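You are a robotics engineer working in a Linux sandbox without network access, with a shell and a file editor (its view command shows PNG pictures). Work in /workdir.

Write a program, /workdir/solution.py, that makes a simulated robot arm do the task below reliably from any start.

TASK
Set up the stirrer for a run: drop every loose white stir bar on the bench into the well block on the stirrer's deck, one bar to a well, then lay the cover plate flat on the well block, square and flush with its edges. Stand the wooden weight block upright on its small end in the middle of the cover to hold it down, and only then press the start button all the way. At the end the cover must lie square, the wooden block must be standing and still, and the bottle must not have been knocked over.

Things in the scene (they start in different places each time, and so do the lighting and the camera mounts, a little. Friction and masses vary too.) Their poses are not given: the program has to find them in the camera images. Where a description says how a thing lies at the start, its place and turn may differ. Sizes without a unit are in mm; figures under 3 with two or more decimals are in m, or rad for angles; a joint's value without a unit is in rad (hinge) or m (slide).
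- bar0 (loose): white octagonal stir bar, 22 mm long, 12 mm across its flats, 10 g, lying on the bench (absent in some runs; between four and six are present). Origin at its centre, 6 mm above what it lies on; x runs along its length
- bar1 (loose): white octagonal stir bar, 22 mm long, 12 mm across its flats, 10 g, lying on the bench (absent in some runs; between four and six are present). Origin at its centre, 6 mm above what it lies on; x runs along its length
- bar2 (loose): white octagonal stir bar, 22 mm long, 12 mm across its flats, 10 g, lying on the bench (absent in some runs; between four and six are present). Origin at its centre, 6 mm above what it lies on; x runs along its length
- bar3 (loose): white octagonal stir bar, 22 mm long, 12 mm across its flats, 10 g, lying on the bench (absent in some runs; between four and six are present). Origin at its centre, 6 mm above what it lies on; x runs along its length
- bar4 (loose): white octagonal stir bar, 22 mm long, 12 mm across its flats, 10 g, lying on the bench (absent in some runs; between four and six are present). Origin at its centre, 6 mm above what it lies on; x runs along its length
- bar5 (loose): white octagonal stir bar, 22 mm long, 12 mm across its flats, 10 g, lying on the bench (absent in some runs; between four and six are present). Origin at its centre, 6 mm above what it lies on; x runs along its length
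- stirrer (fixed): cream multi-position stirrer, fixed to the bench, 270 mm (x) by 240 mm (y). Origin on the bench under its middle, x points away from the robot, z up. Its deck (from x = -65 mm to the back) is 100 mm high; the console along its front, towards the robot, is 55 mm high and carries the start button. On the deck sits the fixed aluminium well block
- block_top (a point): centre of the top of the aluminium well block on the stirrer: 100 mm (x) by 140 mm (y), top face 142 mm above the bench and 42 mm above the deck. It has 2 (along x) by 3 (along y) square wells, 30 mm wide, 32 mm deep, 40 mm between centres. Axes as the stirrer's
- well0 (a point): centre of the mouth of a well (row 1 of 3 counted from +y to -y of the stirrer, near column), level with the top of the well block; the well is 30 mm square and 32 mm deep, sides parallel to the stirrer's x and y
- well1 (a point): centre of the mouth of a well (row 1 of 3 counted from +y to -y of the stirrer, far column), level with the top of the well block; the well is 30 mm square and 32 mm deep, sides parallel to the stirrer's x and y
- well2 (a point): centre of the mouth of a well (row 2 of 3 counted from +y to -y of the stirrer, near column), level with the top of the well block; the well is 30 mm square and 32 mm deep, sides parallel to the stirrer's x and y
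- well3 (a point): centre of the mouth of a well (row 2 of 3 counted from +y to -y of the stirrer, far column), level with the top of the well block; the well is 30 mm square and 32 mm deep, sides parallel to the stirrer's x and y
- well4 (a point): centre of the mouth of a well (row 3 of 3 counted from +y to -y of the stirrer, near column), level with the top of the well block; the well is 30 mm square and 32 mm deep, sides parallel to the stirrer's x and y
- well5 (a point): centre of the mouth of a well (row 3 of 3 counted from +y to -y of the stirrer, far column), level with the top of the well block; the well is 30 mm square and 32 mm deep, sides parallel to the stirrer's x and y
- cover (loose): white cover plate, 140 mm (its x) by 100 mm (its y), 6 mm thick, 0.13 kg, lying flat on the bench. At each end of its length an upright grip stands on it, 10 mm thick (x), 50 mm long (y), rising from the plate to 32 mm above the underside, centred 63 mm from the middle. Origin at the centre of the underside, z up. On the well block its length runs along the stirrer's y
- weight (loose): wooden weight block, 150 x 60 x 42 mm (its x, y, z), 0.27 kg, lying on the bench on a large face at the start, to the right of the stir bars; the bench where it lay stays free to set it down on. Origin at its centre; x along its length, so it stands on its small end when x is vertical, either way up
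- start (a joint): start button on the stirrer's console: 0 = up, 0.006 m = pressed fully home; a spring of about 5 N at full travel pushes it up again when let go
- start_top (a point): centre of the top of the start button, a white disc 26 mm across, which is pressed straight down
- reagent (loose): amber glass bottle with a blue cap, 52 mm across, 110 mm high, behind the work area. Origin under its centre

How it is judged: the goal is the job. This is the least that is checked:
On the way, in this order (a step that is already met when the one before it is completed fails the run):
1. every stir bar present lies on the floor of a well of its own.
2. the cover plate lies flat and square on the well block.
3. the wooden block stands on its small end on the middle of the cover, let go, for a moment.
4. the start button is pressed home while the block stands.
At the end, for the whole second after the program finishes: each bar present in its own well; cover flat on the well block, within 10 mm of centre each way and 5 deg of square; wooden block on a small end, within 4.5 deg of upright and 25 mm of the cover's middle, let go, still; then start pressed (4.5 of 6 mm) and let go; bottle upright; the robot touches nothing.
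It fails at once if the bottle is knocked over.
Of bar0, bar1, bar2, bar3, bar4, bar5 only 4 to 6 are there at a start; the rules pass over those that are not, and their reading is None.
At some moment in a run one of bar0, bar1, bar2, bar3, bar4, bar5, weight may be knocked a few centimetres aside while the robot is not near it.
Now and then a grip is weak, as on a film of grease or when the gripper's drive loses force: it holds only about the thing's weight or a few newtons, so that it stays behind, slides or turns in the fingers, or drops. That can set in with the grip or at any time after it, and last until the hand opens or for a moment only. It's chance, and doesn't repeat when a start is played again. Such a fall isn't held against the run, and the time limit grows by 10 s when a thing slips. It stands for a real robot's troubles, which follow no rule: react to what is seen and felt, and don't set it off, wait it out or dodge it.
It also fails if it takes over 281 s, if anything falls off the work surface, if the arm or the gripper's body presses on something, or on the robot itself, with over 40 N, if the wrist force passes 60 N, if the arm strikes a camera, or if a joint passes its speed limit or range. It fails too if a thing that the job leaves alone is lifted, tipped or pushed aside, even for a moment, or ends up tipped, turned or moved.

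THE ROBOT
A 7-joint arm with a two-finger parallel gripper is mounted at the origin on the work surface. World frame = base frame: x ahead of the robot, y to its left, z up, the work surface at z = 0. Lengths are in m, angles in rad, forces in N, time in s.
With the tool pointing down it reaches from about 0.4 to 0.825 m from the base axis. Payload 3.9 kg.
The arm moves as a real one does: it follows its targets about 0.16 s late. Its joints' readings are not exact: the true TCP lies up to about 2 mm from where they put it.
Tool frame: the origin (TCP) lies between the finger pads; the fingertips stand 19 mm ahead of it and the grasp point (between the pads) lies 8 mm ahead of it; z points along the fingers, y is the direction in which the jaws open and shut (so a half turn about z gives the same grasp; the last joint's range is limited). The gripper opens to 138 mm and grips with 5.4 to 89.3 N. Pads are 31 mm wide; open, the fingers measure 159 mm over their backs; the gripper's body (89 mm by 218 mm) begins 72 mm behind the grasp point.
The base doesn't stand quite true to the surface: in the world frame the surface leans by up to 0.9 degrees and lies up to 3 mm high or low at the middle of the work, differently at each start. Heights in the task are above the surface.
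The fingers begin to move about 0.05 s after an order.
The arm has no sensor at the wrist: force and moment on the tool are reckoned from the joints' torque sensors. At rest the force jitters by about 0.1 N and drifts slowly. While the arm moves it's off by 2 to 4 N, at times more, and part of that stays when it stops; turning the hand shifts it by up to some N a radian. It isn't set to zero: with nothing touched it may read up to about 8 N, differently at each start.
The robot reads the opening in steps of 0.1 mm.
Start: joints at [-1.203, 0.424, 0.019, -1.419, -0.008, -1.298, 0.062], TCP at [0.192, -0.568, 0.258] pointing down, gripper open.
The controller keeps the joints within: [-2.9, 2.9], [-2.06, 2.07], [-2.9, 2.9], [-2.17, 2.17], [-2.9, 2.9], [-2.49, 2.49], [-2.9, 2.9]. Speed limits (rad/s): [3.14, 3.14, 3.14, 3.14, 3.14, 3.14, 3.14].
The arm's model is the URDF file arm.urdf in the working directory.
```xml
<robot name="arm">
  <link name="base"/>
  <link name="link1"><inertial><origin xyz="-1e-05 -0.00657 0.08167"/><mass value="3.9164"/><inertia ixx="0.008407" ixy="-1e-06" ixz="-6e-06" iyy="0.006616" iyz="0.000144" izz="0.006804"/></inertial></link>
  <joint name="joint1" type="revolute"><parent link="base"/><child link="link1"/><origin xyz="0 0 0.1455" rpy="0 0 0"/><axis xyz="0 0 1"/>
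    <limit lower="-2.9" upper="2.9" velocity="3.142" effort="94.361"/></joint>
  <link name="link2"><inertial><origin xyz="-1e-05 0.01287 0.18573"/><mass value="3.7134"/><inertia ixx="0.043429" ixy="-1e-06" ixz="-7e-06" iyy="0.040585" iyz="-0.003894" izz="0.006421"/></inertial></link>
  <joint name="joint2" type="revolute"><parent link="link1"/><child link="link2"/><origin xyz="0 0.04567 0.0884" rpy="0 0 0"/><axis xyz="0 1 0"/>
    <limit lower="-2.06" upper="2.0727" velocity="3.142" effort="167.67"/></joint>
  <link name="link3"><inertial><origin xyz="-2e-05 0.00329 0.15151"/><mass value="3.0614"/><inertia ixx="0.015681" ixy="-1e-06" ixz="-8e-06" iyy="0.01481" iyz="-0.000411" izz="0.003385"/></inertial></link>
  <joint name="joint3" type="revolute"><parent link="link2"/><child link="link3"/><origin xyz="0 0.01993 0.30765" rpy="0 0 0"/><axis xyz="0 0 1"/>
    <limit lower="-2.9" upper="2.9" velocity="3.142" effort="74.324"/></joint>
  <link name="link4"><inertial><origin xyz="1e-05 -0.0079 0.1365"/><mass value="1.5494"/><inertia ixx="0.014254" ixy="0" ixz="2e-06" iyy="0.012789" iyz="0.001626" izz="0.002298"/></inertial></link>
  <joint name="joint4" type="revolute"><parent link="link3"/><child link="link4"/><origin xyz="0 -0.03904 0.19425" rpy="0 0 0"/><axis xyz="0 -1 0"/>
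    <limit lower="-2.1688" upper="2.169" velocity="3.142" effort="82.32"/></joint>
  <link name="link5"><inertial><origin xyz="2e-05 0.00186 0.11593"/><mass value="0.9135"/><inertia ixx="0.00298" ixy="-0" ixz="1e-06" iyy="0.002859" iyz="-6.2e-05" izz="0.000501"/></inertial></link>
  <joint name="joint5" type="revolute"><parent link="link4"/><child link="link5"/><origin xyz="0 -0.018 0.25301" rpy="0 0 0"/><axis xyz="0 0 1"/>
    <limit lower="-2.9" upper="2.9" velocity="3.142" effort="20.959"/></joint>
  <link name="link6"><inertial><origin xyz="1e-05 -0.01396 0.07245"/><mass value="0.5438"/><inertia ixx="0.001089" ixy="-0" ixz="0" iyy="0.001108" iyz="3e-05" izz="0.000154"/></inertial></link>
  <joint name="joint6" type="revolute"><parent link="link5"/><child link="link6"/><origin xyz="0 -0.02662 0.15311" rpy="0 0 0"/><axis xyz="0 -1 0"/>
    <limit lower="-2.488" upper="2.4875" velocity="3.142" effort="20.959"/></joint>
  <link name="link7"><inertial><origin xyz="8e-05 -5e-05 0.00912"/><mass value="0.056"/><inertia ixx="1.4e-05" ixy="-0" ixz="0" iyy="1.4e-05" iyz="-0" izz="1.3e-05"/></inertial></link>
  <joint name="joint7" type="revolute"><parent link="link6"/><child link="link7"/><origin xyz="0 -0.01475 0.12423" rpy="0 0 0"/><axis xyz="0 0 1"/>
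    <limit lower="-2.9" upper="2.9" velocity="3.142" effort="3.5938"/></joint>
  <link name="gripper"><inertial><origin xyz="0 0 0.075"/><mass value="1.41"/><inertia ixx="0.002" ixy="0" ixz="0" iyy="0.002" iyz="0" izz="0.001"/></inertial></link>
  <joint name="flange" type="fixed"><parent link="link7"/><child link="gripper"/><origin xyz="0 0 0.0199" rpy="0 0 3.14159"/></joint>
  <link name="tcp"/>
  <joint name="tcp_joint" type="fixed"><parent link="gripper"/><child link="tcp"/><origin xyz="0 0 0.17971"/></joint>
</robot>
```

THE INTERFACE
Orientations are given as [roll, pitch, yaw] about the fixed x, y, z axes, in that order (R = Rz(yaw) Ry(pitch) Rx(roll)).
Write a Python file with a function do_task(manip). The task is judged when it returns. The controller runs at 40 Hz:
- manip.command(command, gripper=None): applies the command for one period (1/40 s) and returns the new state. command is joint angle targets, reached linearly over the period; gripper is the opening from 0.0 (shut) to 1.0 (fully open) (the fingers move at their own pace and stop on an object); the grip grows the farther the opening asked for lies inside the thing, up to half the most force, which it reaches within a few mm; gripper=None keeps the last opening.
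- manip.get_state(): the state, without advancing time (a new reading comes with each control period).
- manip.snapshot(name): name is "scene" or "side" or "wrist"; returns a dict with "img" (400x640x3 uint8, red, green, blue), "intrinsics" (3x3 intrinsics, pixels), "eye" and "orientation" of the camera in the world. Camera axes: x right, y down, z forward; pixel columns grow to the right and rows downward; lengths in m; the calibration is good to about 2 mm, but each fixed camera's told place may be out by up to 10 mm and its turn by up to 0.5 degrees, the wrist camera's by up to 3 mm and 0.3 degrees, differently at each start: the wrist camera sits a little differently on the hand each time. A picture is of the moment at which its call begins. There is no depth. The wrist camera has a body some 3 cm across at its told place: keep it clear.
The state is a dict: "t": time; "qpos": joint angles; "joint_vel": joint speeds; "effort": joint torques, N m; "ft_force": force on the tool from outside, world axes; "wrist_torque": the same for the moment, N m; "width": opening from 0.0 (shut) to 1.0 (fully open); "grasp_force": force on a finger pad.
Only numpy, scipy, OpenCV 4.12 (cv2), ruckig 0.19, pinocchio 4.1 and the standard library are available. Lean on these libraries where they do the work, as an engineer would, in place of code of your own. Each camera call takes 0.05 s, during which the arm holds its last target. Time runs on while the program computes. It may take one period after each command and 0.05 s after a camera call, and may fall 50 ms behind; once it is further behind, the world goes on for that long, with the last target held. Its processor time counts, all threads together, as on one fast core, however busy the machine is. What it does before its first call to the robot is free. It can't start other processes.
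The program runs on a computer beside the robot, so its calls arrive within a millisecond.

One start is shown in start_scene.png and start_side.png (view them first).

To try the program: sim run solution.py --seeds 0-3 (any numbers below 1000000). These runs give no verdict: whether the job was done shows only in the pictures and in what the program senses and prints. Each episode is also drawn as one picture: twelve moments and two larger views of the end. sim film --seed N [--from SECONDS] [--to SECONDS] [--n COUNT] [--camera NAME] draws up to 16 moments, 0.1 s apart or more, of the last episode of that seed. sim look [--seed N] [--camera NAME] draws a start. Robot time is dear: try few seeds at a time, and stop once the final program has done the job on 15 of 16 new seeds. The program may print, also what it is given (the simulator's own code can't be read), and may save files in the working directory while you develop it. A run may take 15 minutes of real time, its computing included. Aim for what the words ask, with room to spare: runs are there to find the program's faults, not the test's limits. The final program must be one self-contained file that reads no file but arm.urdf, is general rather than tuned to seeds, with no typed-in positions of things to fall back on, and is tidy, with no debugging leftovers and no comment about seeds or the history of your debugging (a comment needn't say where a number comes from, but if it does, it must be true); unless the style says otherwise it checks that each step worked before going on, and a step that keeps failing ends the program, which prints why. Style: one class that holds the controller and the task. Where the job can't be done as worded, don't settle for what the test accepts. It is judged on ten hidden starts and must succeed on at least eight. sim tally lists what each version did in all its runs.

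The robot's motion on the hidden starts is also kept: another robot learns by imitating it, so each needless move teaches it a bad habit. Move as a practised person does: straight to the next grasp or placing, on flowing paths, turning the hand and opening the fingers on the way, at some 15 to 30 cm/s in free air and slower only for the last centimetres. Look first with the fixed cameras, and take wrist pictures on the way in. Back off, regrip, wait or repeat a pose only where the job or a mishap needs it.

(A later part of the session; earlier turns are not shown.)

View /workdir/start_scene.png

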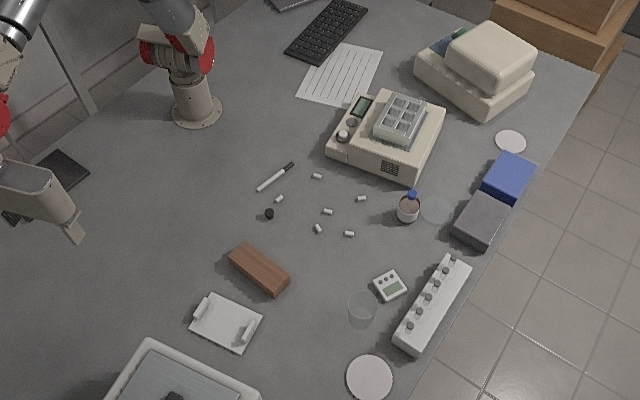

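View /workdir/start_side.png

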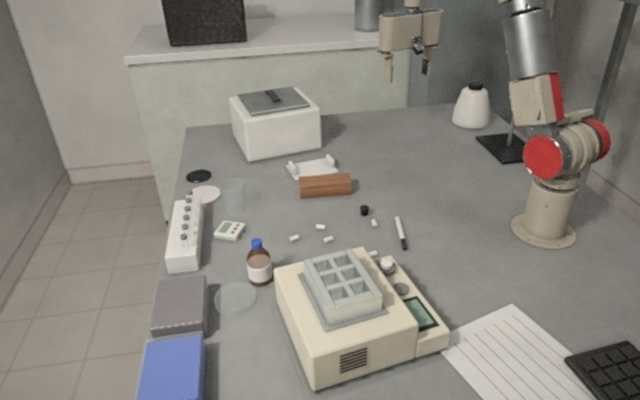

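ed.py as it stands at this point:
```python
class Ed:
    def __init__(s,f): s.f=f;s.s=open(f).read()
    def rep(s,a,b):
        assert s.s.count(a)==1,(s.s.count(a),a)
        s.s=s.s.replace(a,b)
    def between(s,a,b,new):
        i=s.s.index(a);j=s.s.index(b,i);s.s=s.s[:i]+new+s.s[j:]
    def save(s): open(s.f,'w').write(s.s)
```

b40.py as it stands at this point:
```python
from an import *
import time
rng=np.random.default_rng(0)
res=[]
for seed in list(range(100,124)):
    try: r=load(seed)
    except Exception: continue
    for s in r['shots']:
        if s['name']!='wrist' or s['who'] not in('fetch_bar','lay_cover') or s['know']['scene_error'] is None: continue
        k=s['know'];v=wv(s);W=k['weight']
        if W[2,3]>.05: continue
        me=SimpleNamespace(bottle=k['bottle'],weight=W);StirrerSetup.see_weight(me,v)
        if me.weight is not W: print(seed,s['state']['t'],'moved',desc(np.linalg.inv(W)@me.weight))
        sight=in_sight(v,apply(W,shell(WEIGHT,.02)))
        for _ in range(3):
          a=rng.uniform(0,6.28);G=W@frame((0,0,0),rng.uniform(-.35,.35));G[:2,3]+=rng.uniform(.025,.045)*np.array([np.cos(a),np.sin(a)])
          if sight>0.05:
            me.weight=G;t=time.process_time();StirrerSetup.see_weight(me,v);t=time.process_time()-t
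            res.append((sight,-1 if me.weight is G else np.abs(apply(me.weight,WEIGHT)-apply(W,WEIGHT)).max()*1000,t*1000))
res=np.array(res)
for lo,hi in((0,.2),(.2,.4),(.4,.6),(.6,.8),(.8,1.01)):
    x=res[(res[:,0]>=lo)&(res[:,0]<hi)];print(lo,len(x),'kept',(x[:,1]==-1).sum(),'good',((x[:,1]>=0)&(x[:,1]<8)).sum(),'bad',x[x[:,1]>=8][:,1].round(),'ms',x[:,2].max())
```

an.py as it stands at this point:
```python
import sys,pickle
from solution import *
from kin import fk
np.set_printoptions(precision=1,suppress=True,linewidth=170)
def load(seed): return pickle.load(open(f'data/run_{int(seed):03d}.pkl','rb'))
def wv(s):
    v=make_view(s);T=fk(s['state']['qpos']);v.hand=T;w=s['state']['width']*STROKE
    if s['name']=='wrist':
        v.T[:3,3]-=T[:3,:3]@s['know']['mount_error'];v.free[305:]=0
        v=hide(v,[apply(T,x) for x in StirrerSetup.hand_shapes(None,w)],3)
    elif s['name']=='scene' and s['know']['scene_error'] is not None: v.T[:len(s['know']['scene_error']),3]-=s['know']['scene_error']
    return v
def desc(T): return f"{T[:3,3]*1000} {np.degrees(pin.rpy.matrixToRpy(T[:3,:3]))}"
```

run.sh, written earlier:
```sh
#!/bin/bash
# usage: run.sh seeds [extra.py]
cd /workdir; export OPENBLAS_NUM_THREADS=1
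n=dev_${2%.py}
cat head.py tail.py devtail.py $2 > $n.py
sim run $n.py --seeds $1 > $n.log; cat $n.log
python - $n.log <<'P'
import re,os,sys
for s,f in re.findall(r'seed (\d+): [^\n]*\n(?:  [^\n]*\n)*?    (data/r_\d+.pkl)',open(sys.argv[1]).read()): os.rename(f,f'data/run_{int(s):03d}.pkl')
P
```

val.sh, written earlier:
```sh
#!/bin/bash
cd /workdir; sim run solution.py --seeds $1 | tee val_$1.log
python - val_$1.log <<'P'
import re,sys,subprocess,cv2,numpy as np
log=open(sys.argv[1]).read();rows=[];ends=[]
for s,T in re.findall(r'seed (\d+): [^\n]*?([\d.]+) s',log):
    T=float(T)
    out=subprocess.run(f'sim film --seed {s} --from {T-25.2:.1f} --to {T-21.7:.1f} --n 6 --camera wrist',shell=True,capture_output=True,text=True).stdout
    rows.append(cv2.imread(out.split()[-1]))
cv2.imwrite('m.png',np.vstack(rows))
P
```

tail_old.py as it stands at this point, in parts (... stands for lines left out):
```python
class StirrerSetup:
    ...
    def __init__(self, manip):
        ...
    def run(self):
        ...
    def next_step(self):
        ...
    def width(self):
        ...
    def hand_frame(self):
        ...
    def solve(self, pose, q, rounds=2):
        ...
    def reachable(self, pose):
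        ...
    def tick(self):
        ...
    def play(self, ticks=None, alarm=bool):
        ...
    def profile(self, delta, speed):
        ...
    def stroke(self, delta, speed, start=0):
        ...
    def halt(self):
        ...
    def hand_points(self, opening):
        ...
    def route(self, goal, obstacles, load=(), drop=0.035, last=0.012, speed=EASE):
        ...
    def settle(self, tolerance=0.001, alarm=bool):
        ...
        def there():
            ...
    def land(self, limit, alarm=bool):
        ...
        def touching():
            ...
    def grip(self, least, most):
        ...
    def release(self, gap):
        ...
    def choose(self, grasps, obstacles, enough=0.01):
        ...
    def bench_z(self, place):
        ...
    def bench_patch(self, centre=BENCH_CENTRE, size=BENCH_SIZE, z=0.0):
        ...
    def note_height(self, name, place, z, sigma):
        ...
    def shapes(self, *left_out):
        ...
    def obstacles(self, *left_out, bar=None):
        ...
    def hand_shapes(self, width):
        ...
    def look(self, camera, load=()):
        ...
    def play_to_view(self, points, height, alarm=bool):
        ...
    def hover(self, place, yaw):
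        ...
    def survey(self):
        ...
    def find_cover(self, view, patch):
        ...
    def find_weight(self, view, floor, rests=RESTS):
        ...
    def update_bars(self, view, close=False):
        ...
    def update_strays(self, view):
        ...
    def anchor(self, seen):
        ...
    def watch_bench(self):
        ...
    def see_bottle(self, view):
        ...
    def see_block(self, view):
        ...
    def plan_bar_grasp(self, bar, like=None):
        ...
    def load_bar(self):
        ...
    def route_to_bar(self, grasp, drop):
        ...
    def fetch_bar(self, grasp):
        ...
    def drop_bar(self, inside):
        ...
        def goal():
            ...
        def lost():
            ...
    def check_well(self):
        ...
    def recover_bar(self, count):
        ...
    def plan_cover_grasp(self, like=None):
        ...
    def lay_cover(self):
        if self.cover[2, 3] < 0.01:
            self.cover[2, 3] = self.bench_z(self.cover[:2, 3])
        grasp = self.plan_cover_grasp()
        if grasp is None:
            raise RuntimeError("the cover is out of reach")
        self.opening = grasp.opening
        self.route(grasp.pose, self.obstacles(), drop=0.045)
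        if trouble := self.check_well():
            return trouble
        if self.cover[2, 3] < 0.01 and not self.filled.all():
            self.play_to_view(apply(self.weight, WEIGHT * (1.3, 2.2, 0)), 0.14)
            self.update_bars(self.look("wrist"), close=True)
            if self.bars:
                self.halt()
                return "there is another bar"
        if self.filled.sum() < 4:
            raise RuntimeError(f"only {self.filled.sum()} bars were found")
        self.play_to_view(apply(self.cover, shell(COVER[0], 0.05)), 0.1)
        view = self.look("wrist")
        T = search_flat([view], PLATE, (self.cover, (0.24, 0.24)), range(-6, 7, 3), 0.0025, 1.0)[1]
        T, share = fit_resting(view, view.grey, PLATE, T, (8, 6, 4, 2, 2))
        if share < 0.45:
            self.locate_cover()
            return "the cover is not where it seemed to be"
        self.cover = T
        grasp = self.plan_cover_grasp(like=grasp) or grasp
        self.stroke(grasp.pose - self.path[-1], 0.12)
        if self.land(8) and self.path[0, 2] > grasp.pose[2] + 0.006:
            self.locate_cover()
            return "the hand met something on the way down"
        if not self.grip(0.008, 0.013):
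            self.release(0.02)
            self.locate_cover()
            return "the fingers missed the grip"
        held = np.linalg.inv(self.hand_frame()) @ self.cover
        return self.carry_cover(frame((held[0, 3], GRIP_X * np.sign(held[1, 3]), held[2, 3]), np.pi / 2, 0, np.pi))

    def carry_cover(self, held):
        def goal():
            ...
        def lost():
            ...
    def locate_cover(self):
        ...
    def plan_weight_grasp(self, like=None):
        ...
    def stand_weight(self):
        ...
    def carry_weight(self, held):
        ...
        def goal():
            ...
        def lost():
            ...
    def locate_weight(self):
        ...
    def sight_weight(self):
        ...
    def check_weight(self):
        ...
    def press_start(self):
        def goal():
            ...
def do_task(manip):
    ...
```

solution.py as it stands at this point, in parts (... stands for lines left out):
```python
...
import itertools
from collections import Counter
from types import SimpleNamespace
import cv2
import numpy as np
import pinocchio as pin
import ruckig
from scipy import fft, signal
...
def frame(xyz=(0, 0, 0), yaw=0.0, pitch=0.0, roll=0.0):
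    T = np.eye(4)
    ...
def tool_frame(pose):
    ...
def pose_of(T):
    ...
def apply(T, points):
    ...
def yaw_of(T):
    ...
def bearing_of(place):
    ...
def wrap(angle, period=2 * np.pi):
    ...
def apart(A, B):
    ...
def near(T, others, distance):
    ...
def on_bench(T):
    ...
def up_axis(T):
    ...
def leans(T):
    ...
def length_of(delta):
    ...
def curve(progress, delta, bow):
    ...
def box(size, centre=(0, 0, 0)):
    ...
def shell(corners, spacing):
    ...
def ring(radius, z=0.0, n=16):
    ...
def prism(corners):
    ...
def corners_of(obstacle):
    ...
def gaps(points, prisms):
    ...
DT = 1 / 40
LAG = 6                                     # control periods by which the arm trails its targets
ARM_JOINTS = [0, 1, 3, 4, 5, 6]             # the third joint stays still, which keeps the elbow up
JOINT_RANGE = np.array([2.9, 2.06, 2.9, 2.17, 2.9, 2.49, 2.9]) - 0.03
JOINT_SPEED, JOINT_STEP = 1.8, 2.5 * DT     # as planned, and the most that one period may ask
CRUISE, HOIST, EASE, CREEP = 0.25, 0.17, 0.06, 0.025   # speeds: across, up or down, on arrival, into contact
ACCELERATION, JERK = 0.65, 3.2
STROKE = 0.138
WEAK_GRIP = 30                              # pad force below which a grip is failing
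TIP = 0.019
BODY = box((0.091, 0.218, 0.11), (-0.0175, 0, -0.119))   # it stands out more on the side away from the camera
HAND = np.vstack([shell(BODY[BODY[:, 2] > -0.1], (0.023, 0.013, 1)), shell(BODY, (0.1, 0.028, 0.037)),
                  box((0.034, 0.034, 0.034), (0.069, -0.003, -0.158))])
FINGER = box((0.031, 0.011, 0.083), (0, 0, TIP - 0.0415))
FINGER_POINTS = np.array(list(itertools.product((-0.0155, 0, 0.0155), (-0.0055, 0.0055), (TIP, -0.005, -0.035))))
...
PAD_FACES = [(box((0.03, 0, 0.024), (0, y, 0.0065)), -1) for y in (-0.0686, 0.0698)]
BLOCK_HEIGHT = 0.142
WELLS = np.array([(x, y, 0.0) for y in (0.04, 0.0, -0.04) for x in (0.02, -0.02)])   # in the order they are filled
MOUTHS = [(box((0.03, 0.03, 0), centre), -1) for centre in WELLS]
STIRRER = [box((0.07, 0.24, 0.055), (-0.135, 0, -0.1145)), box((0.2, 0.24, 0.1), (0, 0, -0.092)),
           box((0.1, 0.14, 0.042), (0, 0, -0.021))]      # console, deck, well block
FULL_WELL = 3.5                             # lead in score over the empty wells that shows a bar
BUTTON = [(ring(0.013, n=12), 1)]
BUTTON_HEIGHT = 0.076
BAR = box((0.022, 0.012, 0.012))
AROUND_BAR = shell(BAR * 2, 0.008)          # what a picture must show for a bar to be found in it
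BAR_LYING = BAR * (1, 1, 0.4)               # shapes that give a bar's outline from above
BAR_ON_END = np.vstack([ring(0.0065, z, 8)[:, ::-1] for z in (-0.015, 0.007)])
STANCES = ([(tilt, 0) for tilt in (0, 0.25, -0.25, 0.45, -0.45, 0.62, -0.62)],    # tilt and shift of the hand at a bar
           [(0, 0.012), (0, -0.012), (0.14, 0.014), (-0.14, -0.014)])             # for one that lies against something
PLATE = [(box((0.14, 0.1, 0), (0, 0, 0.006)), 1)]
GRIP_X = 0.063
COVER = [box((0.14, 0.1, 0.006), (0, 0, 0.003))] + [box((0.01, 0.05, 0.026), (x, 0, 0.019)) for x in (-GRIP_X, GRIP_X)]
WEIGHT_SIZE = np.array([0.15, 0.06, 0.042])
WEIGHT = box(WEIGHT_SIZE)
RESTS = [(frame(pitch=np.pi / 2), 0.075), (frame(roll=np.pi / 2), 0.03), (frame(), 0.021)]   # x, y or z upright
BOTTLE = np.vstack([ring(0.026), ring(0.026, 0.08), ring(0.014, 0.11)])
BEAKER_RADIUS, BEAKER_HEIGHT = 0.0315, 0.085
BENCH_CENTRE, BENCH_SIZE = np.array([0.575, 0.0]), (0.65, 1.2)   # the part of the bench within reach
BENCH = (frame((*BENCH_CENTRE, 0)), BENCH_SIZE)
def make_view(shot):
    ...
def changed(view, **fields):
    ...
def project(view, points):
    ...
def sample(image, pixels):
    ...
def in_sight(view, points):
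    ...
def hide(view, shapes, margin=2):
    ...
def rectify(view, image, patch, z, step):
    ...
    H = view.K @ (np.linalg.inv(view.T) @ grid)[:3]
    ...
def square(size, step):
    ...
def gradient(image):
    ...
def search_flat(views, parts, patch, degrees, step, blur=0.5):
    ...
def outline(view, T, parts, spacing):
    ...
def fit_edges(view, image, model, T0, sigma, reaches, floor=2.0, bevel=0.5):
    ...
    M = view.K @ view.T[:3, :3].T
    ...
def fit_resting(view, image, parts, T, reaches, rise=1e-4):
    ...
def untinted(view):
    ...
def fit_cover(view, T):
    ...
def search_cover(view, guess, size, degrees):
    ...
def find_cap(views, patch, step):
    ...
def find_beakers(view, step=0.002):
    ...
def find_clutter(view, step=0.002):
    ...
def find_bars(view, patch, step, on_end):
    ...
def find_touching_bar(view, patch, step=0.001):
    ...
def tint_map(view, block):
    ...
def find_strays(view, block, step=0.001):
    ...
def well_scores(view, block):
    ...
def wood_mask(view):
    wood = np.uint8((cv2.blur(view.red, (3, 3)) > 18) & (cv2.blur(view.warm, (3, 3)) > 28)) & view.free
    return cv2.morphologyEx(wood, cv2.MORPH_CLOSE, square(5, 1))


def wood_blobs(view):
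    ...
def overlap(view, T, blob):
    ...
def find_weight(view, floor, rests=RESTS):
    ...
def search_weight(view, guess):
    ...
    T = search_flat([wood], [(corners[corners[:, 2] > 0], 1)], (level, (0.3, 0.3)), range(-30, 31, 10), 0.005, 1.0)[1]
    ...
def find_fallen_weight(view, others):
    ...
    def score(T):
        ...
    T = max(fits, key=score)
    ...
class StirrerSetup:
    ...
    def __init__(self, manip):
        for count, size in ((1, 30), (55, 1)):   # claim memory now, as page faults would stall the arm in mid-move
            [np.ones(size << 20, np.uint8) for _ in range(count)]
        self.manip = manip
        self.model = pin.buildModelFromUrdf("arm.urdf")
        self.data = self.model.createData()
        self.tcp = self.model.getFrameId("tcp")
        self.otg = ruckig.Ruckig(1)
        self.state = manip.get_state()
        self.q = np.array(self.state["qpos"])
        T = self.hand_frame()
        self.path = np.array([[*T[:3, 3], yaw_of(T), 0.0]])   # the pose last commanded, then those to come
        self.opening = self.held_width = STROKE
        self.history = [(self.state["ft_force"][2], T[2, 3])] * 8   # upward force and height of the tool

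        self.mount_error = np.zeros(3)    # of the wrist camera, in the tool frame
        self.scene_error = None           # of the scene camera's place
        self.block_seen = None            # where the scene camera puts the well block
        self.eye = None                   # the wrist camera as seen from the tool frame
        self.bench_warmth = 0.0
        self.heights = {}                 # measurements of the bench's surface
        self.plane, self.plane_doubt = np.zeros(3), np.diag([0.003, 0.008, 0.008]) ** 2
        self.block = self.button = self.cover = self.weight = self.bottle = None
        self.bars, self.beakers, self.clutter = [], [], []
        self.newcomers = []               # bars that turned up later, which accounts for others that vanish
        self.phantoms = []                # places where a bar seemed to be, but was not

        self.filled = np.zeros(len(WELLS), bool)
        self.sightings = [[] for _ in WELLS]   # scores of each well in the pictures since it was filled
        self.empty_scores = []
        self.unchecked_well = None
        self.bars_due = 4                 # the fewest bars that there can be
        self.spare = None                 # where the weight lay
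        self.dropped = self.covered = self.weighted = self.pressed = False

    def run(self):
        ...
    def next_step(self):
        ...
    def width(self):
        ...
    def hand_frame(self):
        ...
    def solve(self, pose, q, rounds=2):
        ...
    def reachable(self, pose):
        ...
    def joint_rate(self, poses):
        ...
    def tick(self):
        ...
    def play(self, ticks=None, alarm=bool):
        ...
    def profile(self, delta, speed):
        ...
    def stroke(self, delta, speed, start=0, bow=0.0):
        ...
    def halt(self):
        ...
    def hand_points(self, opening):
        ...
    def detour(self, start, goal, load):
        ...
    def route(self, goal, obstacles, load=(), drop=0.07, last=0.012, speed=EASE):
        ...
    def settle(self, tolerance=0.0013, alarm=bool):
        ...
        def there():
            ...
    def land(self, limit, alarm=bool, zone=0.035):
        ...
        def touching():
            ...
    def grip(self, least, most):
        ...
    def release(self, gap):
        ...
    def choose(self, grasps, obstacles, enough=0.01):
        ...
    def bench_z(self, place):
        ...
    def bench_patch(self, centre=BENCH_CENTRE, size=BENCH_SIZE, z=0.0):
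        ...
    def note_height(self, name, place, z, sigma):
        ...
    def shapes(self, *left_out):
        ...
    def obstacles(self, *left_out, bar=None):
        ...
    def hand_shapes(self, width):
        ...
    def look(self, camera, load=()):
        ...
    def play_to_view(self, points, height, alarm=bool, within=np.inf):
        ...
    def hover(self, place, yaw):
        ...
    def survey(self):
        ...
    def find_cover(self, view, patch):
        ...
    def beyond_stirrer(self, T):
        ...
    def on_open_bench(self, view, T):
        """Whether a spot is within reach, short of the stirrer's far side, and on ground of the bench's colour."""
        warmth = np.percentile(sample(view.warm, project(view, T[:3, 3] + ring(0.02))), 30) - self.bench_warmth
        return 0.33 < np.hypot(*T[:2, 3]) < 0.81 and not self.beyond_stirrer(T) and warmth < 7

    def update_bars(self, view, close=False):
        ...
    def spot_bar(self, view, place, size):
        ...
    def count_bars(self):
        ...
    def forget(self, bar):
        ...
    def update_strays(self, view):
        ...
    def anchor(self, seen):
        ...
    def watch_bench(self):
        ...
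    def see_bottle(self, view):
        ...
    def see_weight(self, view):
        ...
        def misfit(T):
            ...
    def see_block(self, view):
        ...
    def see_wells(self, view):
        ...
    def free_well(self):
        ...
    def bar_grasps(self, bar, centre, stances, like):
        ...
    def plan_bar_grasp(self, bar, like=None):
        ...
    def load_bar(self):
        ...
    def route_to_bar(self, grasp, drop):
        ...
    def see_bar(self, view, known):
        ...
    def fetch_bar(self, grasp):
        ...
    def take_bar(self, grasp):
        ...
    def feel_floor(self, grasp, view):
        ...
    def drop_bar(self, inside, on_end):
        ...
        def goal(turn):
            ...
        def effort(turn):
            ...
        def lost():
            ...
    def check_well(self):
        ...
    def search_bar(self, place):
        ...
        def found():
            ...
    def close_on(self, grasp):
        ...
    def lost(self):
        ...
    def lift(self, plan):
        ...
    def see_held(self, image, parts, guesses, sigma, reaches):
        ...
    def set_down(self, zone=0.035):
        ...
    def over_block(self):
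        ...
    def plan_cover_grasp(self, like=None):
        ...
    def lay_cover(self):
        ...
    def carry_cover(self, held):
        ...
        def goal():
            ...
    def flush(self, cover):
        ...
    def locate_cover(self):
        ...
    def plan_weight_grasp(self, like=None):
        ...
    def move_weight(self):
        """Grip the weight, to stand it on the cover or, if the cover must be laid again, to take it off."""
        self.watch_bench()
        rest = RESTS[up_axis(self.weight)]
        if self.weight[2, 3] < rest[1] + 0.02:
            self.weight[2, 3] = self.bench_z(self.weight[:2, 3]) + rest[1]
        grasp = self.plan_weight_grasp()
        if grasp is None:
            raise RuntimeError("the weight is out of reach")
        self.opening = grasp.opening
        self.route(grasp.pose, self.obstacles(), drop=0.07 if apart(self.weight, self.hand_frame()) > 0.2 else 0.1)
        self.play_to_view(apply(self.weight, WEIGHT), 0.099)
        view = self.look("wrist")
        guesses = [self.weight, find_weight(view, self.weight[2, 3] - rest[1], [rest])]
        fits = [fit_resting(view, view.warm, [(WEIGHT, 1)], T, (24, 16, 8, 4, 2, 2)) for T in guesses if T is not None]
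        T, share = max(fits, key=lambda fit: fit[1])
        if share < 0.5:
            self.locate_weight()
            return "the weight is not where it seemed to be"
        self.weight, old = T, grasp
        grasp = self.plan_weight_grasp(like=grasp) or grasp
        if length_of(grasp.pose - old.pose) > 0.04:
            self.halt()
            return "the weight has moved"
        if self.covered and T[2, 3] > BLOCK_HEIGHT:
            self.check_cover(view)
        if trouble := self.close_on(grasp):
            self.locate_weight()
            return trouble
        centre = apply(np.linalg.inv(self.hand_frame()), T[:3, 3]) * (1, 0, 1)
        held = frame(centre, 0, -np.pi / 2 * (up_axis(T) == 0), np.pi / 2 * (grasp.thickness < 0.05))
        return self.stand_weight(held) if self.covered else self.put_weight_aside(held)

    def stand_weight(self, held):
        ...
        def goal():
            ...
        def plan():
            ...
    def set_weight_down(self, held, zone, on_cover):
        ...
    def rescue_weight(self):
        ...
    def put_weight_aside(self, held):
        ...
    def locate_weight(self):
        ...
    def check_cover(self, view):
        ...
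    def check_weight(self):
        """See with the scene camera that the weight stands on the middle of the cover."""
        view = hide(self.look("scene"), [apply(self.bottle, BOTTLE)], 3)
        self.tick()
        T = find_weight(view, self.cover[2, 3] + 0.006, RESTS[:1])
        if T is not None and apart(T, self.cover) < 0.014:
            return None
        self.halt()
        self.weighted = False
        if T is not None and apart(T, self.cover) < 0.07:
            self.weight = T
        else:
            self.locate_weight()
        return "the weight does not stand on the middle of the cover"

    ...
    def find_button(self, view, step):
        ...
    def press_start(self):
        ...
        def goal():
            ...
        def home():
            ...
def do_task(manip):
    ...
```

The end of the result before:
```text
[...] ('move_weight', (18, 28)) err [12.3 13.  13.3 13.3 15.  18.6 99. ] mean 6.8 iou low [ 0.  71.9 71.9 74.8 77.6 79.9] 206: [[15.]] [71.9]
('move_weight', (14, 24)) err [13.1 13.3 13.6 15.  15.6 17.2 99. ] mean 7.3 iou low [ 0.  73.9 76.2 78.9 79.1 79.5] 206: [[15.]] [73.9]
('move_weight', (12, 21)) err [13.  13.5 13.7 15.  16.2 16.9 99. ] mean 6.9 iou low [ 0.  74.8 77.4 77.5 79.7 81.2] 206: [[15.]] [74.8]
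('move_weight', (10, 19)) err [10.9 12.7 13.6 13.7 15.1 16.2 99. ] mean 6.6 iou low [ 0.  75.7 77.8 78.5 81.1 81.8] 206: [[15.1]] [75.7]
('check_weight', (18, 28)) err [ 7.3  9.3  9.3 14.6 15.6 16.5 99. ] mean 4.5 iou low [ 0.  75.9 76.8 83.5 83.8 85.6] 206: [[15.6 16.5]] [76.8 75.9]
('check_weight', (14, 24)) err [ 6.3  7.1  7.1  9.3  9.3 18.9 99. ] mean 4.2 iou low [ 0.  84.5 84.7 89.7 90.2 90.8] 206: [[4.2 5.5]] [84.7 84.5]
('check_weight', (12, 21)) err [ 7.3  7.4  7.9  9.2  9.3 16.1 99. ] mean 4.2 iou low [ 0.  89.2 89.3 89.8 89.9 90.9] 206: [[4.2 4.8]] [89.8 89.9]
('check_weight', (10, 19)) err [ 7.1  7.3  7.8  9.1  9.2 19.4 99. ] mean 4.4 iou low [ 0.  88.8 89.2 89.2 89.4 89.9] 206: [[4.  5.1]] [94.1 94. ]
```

```bash
cd /workdir && cat > e1.py <<'E'
from ed import Ed
e=Ed('head.py')
e.rep('(3, 3)) > 18) & (cv2.blur(view.warm, (3, 3)) > 28))','(3, 3)) > 11) & (cv2.blur(view.warm, (3, 3)) > 20))')
e.save()
e=Ed('tail.py')
e.rep('''        return 0.33 < np.hypot(*T[:2, 3]) < 0.81 and''','''        nearest = 0.33 if self.dropped else 0.37
        return nearest < np.hypot(*T[:2, 3]) < 0.81 and''')
e.rep('''            self.check_cover(view)
        if trouble := self.close_on(grasp):''','''            self.check_cover(view)
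            if self.covered and up_axis(T) == 0 and apart(T, self.cover) < 0.009:
                self.halt()
                self.weighted = self.overruled = True
                return None
        if trouble := self.close_on(grasp):''')
e.rep('''        self.dropped = self.covered''','''        self.overruled = False            # the wrist camera found the weight in place when the scene camera did not
        self.dropped = self.covered''')
e.rep('''        if T is not None and apart(T, self.cover) < 0.014:''','''        if T is not None and apart(T, self.cover) < (0.03 if self.overruled else 0.014):''')
e.save()
E
python e1.py && cat head.py tail.py > solution.py; export OPENBLAS_NUM_THREADS=1; python b40.py; cat > b46.py <<'E'
from an import *
# the in-hand "slid" test must stay quiet on good grips with the wider mask
for seed in list(range(111,125))+[200,206]:
    try: r=load(seed)
    except Exception: continue
    o=[]
    for s in r['shots']:
        if s['who']=='see_held' and s['state']['width']*138>35:
            v=wv(s);v.T=np.linalg.inv(v.hand)@v.T
            held=frame((.006,0,.008),0,0,0);
            face=held[:3,3]-.021*np.cross(held[:3,0],(0,1,0))
            p=project(v,face+.082*held[:3,0]+box((0,.024,0)));o.append((sample(cv2.blur(v.red,(3,3)),p).round().tolist()))
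    print(seed,o)
E
python b46.py
cat > ig.py <<'E'
_cw = StirrerSetup.check_weight
def check_weight(self):
    keep = self.scene_error.copy(); self.scene_error = keep + (0.016, 0.004, 0)
    try: return _cw(self)
    finally: self.scene_error = keep
StirrerSetup.check_weight = check_weight
E
./run.sh 206 ig.py
```

```text
0 78 kept 56 good 14 bad [27. 32. 30. 29. 16. 13. 16. 10.] ms 37.22306600000014
0.2 81 kept 44 good 31 bad [22. 18.  9.  9.  9.  8.] ms 23.983666999999542
0.4 42 kept 13 good 25 bad [21. 16. 13. 13.] ms 20.64787399999979
0.6 45 kept 3 good 42 bad [] ms 23.94050600000064
0.8 42 kept 0 good 42 bad [] ms 26.886039999999944
111 [[3.0, 3.0], [-0.0, 3.0]]
112 [[-0.0, -2.0], [2.0, -2.0]]
113 [[1.0, -2.0], [-1.0, -0.0]]
114 [[-1.0, -2.0], [1.0, -1.0]]
115 [[-2.0, -3.0], [-1.0, -4.0]]
116 [[30.0, 30.0], [32.0, 32.0]]
117 [[-2.0, -3.0], [1.0, -3.0]]
118 [[2.0, 1.0], [-5.0, 0.0]]
119 [[2.0, -4.0], [0.0, -4.0]]
120 [[3.0, 3.0], [2.0, 2.0]]
121 [[2.0, -2.0], [30.0, 31.0], [34.0, 35.0]]
122 [[-2.0, -2.0], [0.0, 2.0]]
123 [[-2.0, -2.0], [2.0, 2.0]]
124 [[3.0, -4.0], [3.0, -4.0]]
200 [[1.0, -2.0], [-1.0, -3.0]]
206 [[-1.0, -2.0], [-1.0, 1.0]]
seed 206: ran (55.75 s, 0.5 s of it while the program computed)
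  peaks (forces smoothed over 0.04 s; joint_speed as a share of its limit): {'wrist_N': 14.22, 'joint_speed': 0.49}
  printed:
    45.3 s, press_start: the weight does not stand on the middle of the cover
    49.0 s, move_weight: the weight is not where it seemed to be
    Done after 54.1 s.
    plane [-0.0028 -0.0006 -0.0046] 2 filled 4 [11.2, 5.7, 10.5, 13.2, 0.0, 0.0]
    weak [(32.7, 10, 25)] slow [(21.4, 'watch_bench', 64, 0, 20), (47.8, 'locate_weight', 164, 0, 3)]
    data/r_1799227016989401148.pkl
seed 206 drawn, picture: /workdir/pics/film_85_206.png
1 run
```

```bash
cd /workdir && export OPENBLAS_NUM_THREADS=1; cat > b47.py <<'E'
from an import *
ims=[]
for seed in list(range(100,125))+[200,206]:
    try: r=load(seed)
    except Exception: continue
    for s in r['shots']:
        k=s['know']
        if s['who']!='move_weight' or s['name']!='wrist': continue
        v=wv(s);W=k['weight'];rest=RESTS[up_axis(W)]
        g=[W,find_weight(v,W[2,3]-rest[1],[rest]),search_weight(v,W)]
        f=[fit_resting(v,v.warm,[(WEIGHT,1)],T,(24,16,8,4,2,2)) if T is not None else (W,0) for T in g]
        if up_axis(W)==0 or max(x[1] for x in f[:2])<.75:
            print(seed,round(s['state']['t']),up_axis(W),[(round(float(sh),2),(T[:2,3]*1000).round()) for T,sh in f])
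            x=s['img'][:,:,::-1].copy()
            for (T,_),c in zip(f,((255,0,0),(0,255,0),(0,0,255))): cv2.polylines(x,[cv2.convexHull(np.int32(project(v,apply(T,WEIGHT))))],True,c,1)
            if seed==206: ims.append(x)
cv2.imwrite('m.png',np.hstack(ims))
E
python b47.py
```

View /workdir/m.png

```text
105 72 2 [(0.74, array([434.,  66.])), (0.74, array([434.,  66.])), (0.76, array([434.,  66.]))]
107 46 0 [(0.98, array([601., 222.])), (0.96, array([601., 222.])), (0.96, array([601., 222.]))]
116 45 2 [(0.71, array([675., -98.])), (0.71, array([675., -98.])), (0.67, array([675., -98.]))]
119 41 2 [(0.74, array([ 510., -200.])), (0.69, array([ 510., -200.])), (0.71, array([ 510., -200.]))]
120 41 2 [(0.7, array([ 530., -345.])), (0.69, array([ 530., -345.])), (0.74, array([ 530., -345.]))]
120 51 0 [(0.57, array([614., 222.])), (0.0, array([611., 220.])), (0.6, array([615., 223.]))]
120 67 0 [(0.57, array([ 531., -341.])), (0.34, array([ 520., -342.])), (0.46, array([ 530., -340.]))]
122 35 2 [(0.56, array([ 503., -101.])), (0.58, array([ 504., -101.])), (0.53, array([ 503., -101.]))]
200 53 2 [(0.65, array([ 663., -201.])), (0.61, array([ 663., -201.])), (0.65, array([ 663., -201.]))]
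206 38 2 [(0.73, array([ 445., -135.])), (0.52, array([ 464., -134.])), (0.83, array([ 445., -135.]))]
206 47 0 [(0.35, array([597., 232.])), (0.0, array([594., 231.])), (0.64, array([612., 230.]))]
206 50 0 [(0.85, array([611., 231.])), (0.32, array([589., 231.])), (0.84, array([611., 231.]))]
```

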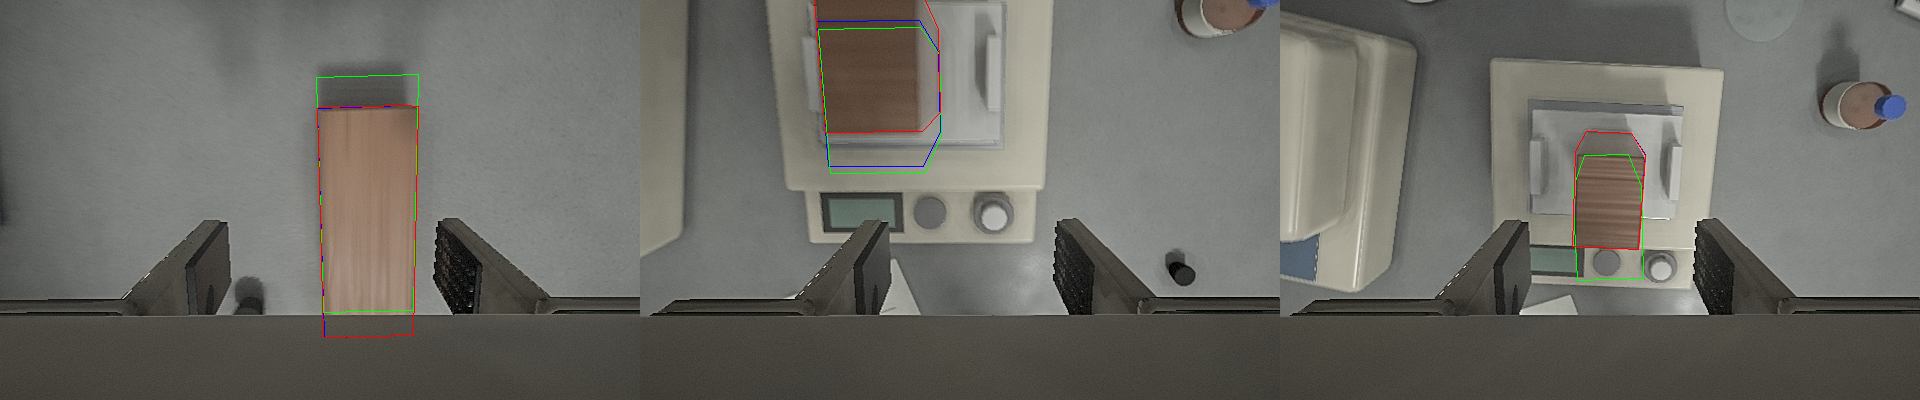

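```bash
cd /workdir && cat > e1.py <<'E'
from ed import Ed
e=Ed('tail.py')
e.rep('''guesses = [self.weight, find_weight(view, self.weight[2, 3] - rest[1], [rest])]''','''guesses = [self.weight, search_weight(view, self.weight), find_weight(view, self.weight[2, 3] - rest[1], [rest])]''')
e.rep('''        guesses = [self.weight, search_weight(view, self.weight), find_weight(view, self.weight[2, 3] - rest[1], [rest])]''','''        floor = self.weight[2, 3] - rest[1]
        guesses = [self.weight, search_weight(view, self.weight), find_weight(view, floor, [rest])]''')
e.rep('''        if share < 0.5:
            self.locate_weight()''','''        if share < 0.45:
            self.locate_weight()''')
e.save()
E
python e1.py && cat head.py tail.py > solution.py; md5sum solution.py; sed -i 's/T-25.2/T-24.4/; s/T-21.7/T-20.4/' val.sh; ./val.sh 208-211
cat > ends.py <<'E'
import sys,glob,os,cv2,numpy as np
rows=[]
for s in sys.argv[1:]:
    x=cv2.imread(max(glob.glob(f'pics/film_*_{s}.png'),key=os.path.getmtime))
    left=np.vstack([x[:225,:300],x[450:675,900:]])
    rows.append(np.hstack([left,x[675:1125]]))
cv2.imwrite('m0.png',np.vstack(rows))
E
python ends.py 208 209 210 211
```

View /workdir/m0.png

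View /workdir/m.png

```text
ef42ece6e61258ea86a4dc7b91747f6e  solution.py
seed 208: ran (48.48 s)
  peaks (forces smoothed over 0.04 s; joint_speed as a share of its limit): {'wrist_N': 18.9, 'joint_speed': 0.55}
  printed:
    Done after 47.2 s.
seed 209: ran (55.59 s, 0.07 s of it while the program computed)
  peaks (forces smoothed over 0.04 s; joint_speed as a share of its limit): {'wrist_N': 18.73, 'joint_speed': 0.39}
  printed:
    Done after 54.3 s.
seed 210: ran (53.5 s, 0.07 s of it while the program computed)
  peaks (forces smoothed over 0.04 s; joint_speed as a share of its limit): {'wrist_N': 19.41, 'joint_speed': 0.47}
  printed:
    6.3 s, load_bar: the bar slipped
    Done after 52.2 s.
seed 211: ran (49.88 s, 0.05 s of it while the program computed)
  peaks (forces smoothed over 0.04 s; joint_speed as a share of its limit): {'wrist_N': 21.83, 'joint_speed': 0.42}
  printed:
    Done after 48.6 s.
seed 208 drawn, picture: /workdir/pics/film_89_208.png
seed 209 drawn, picture: /workdir/pics/film_89_209.png
seed 210 drawn, picture: /workdir/pics/film_89_210.png
seed 211 drawn, picture: /workdir/pics/film_89_211.png
4 run
```

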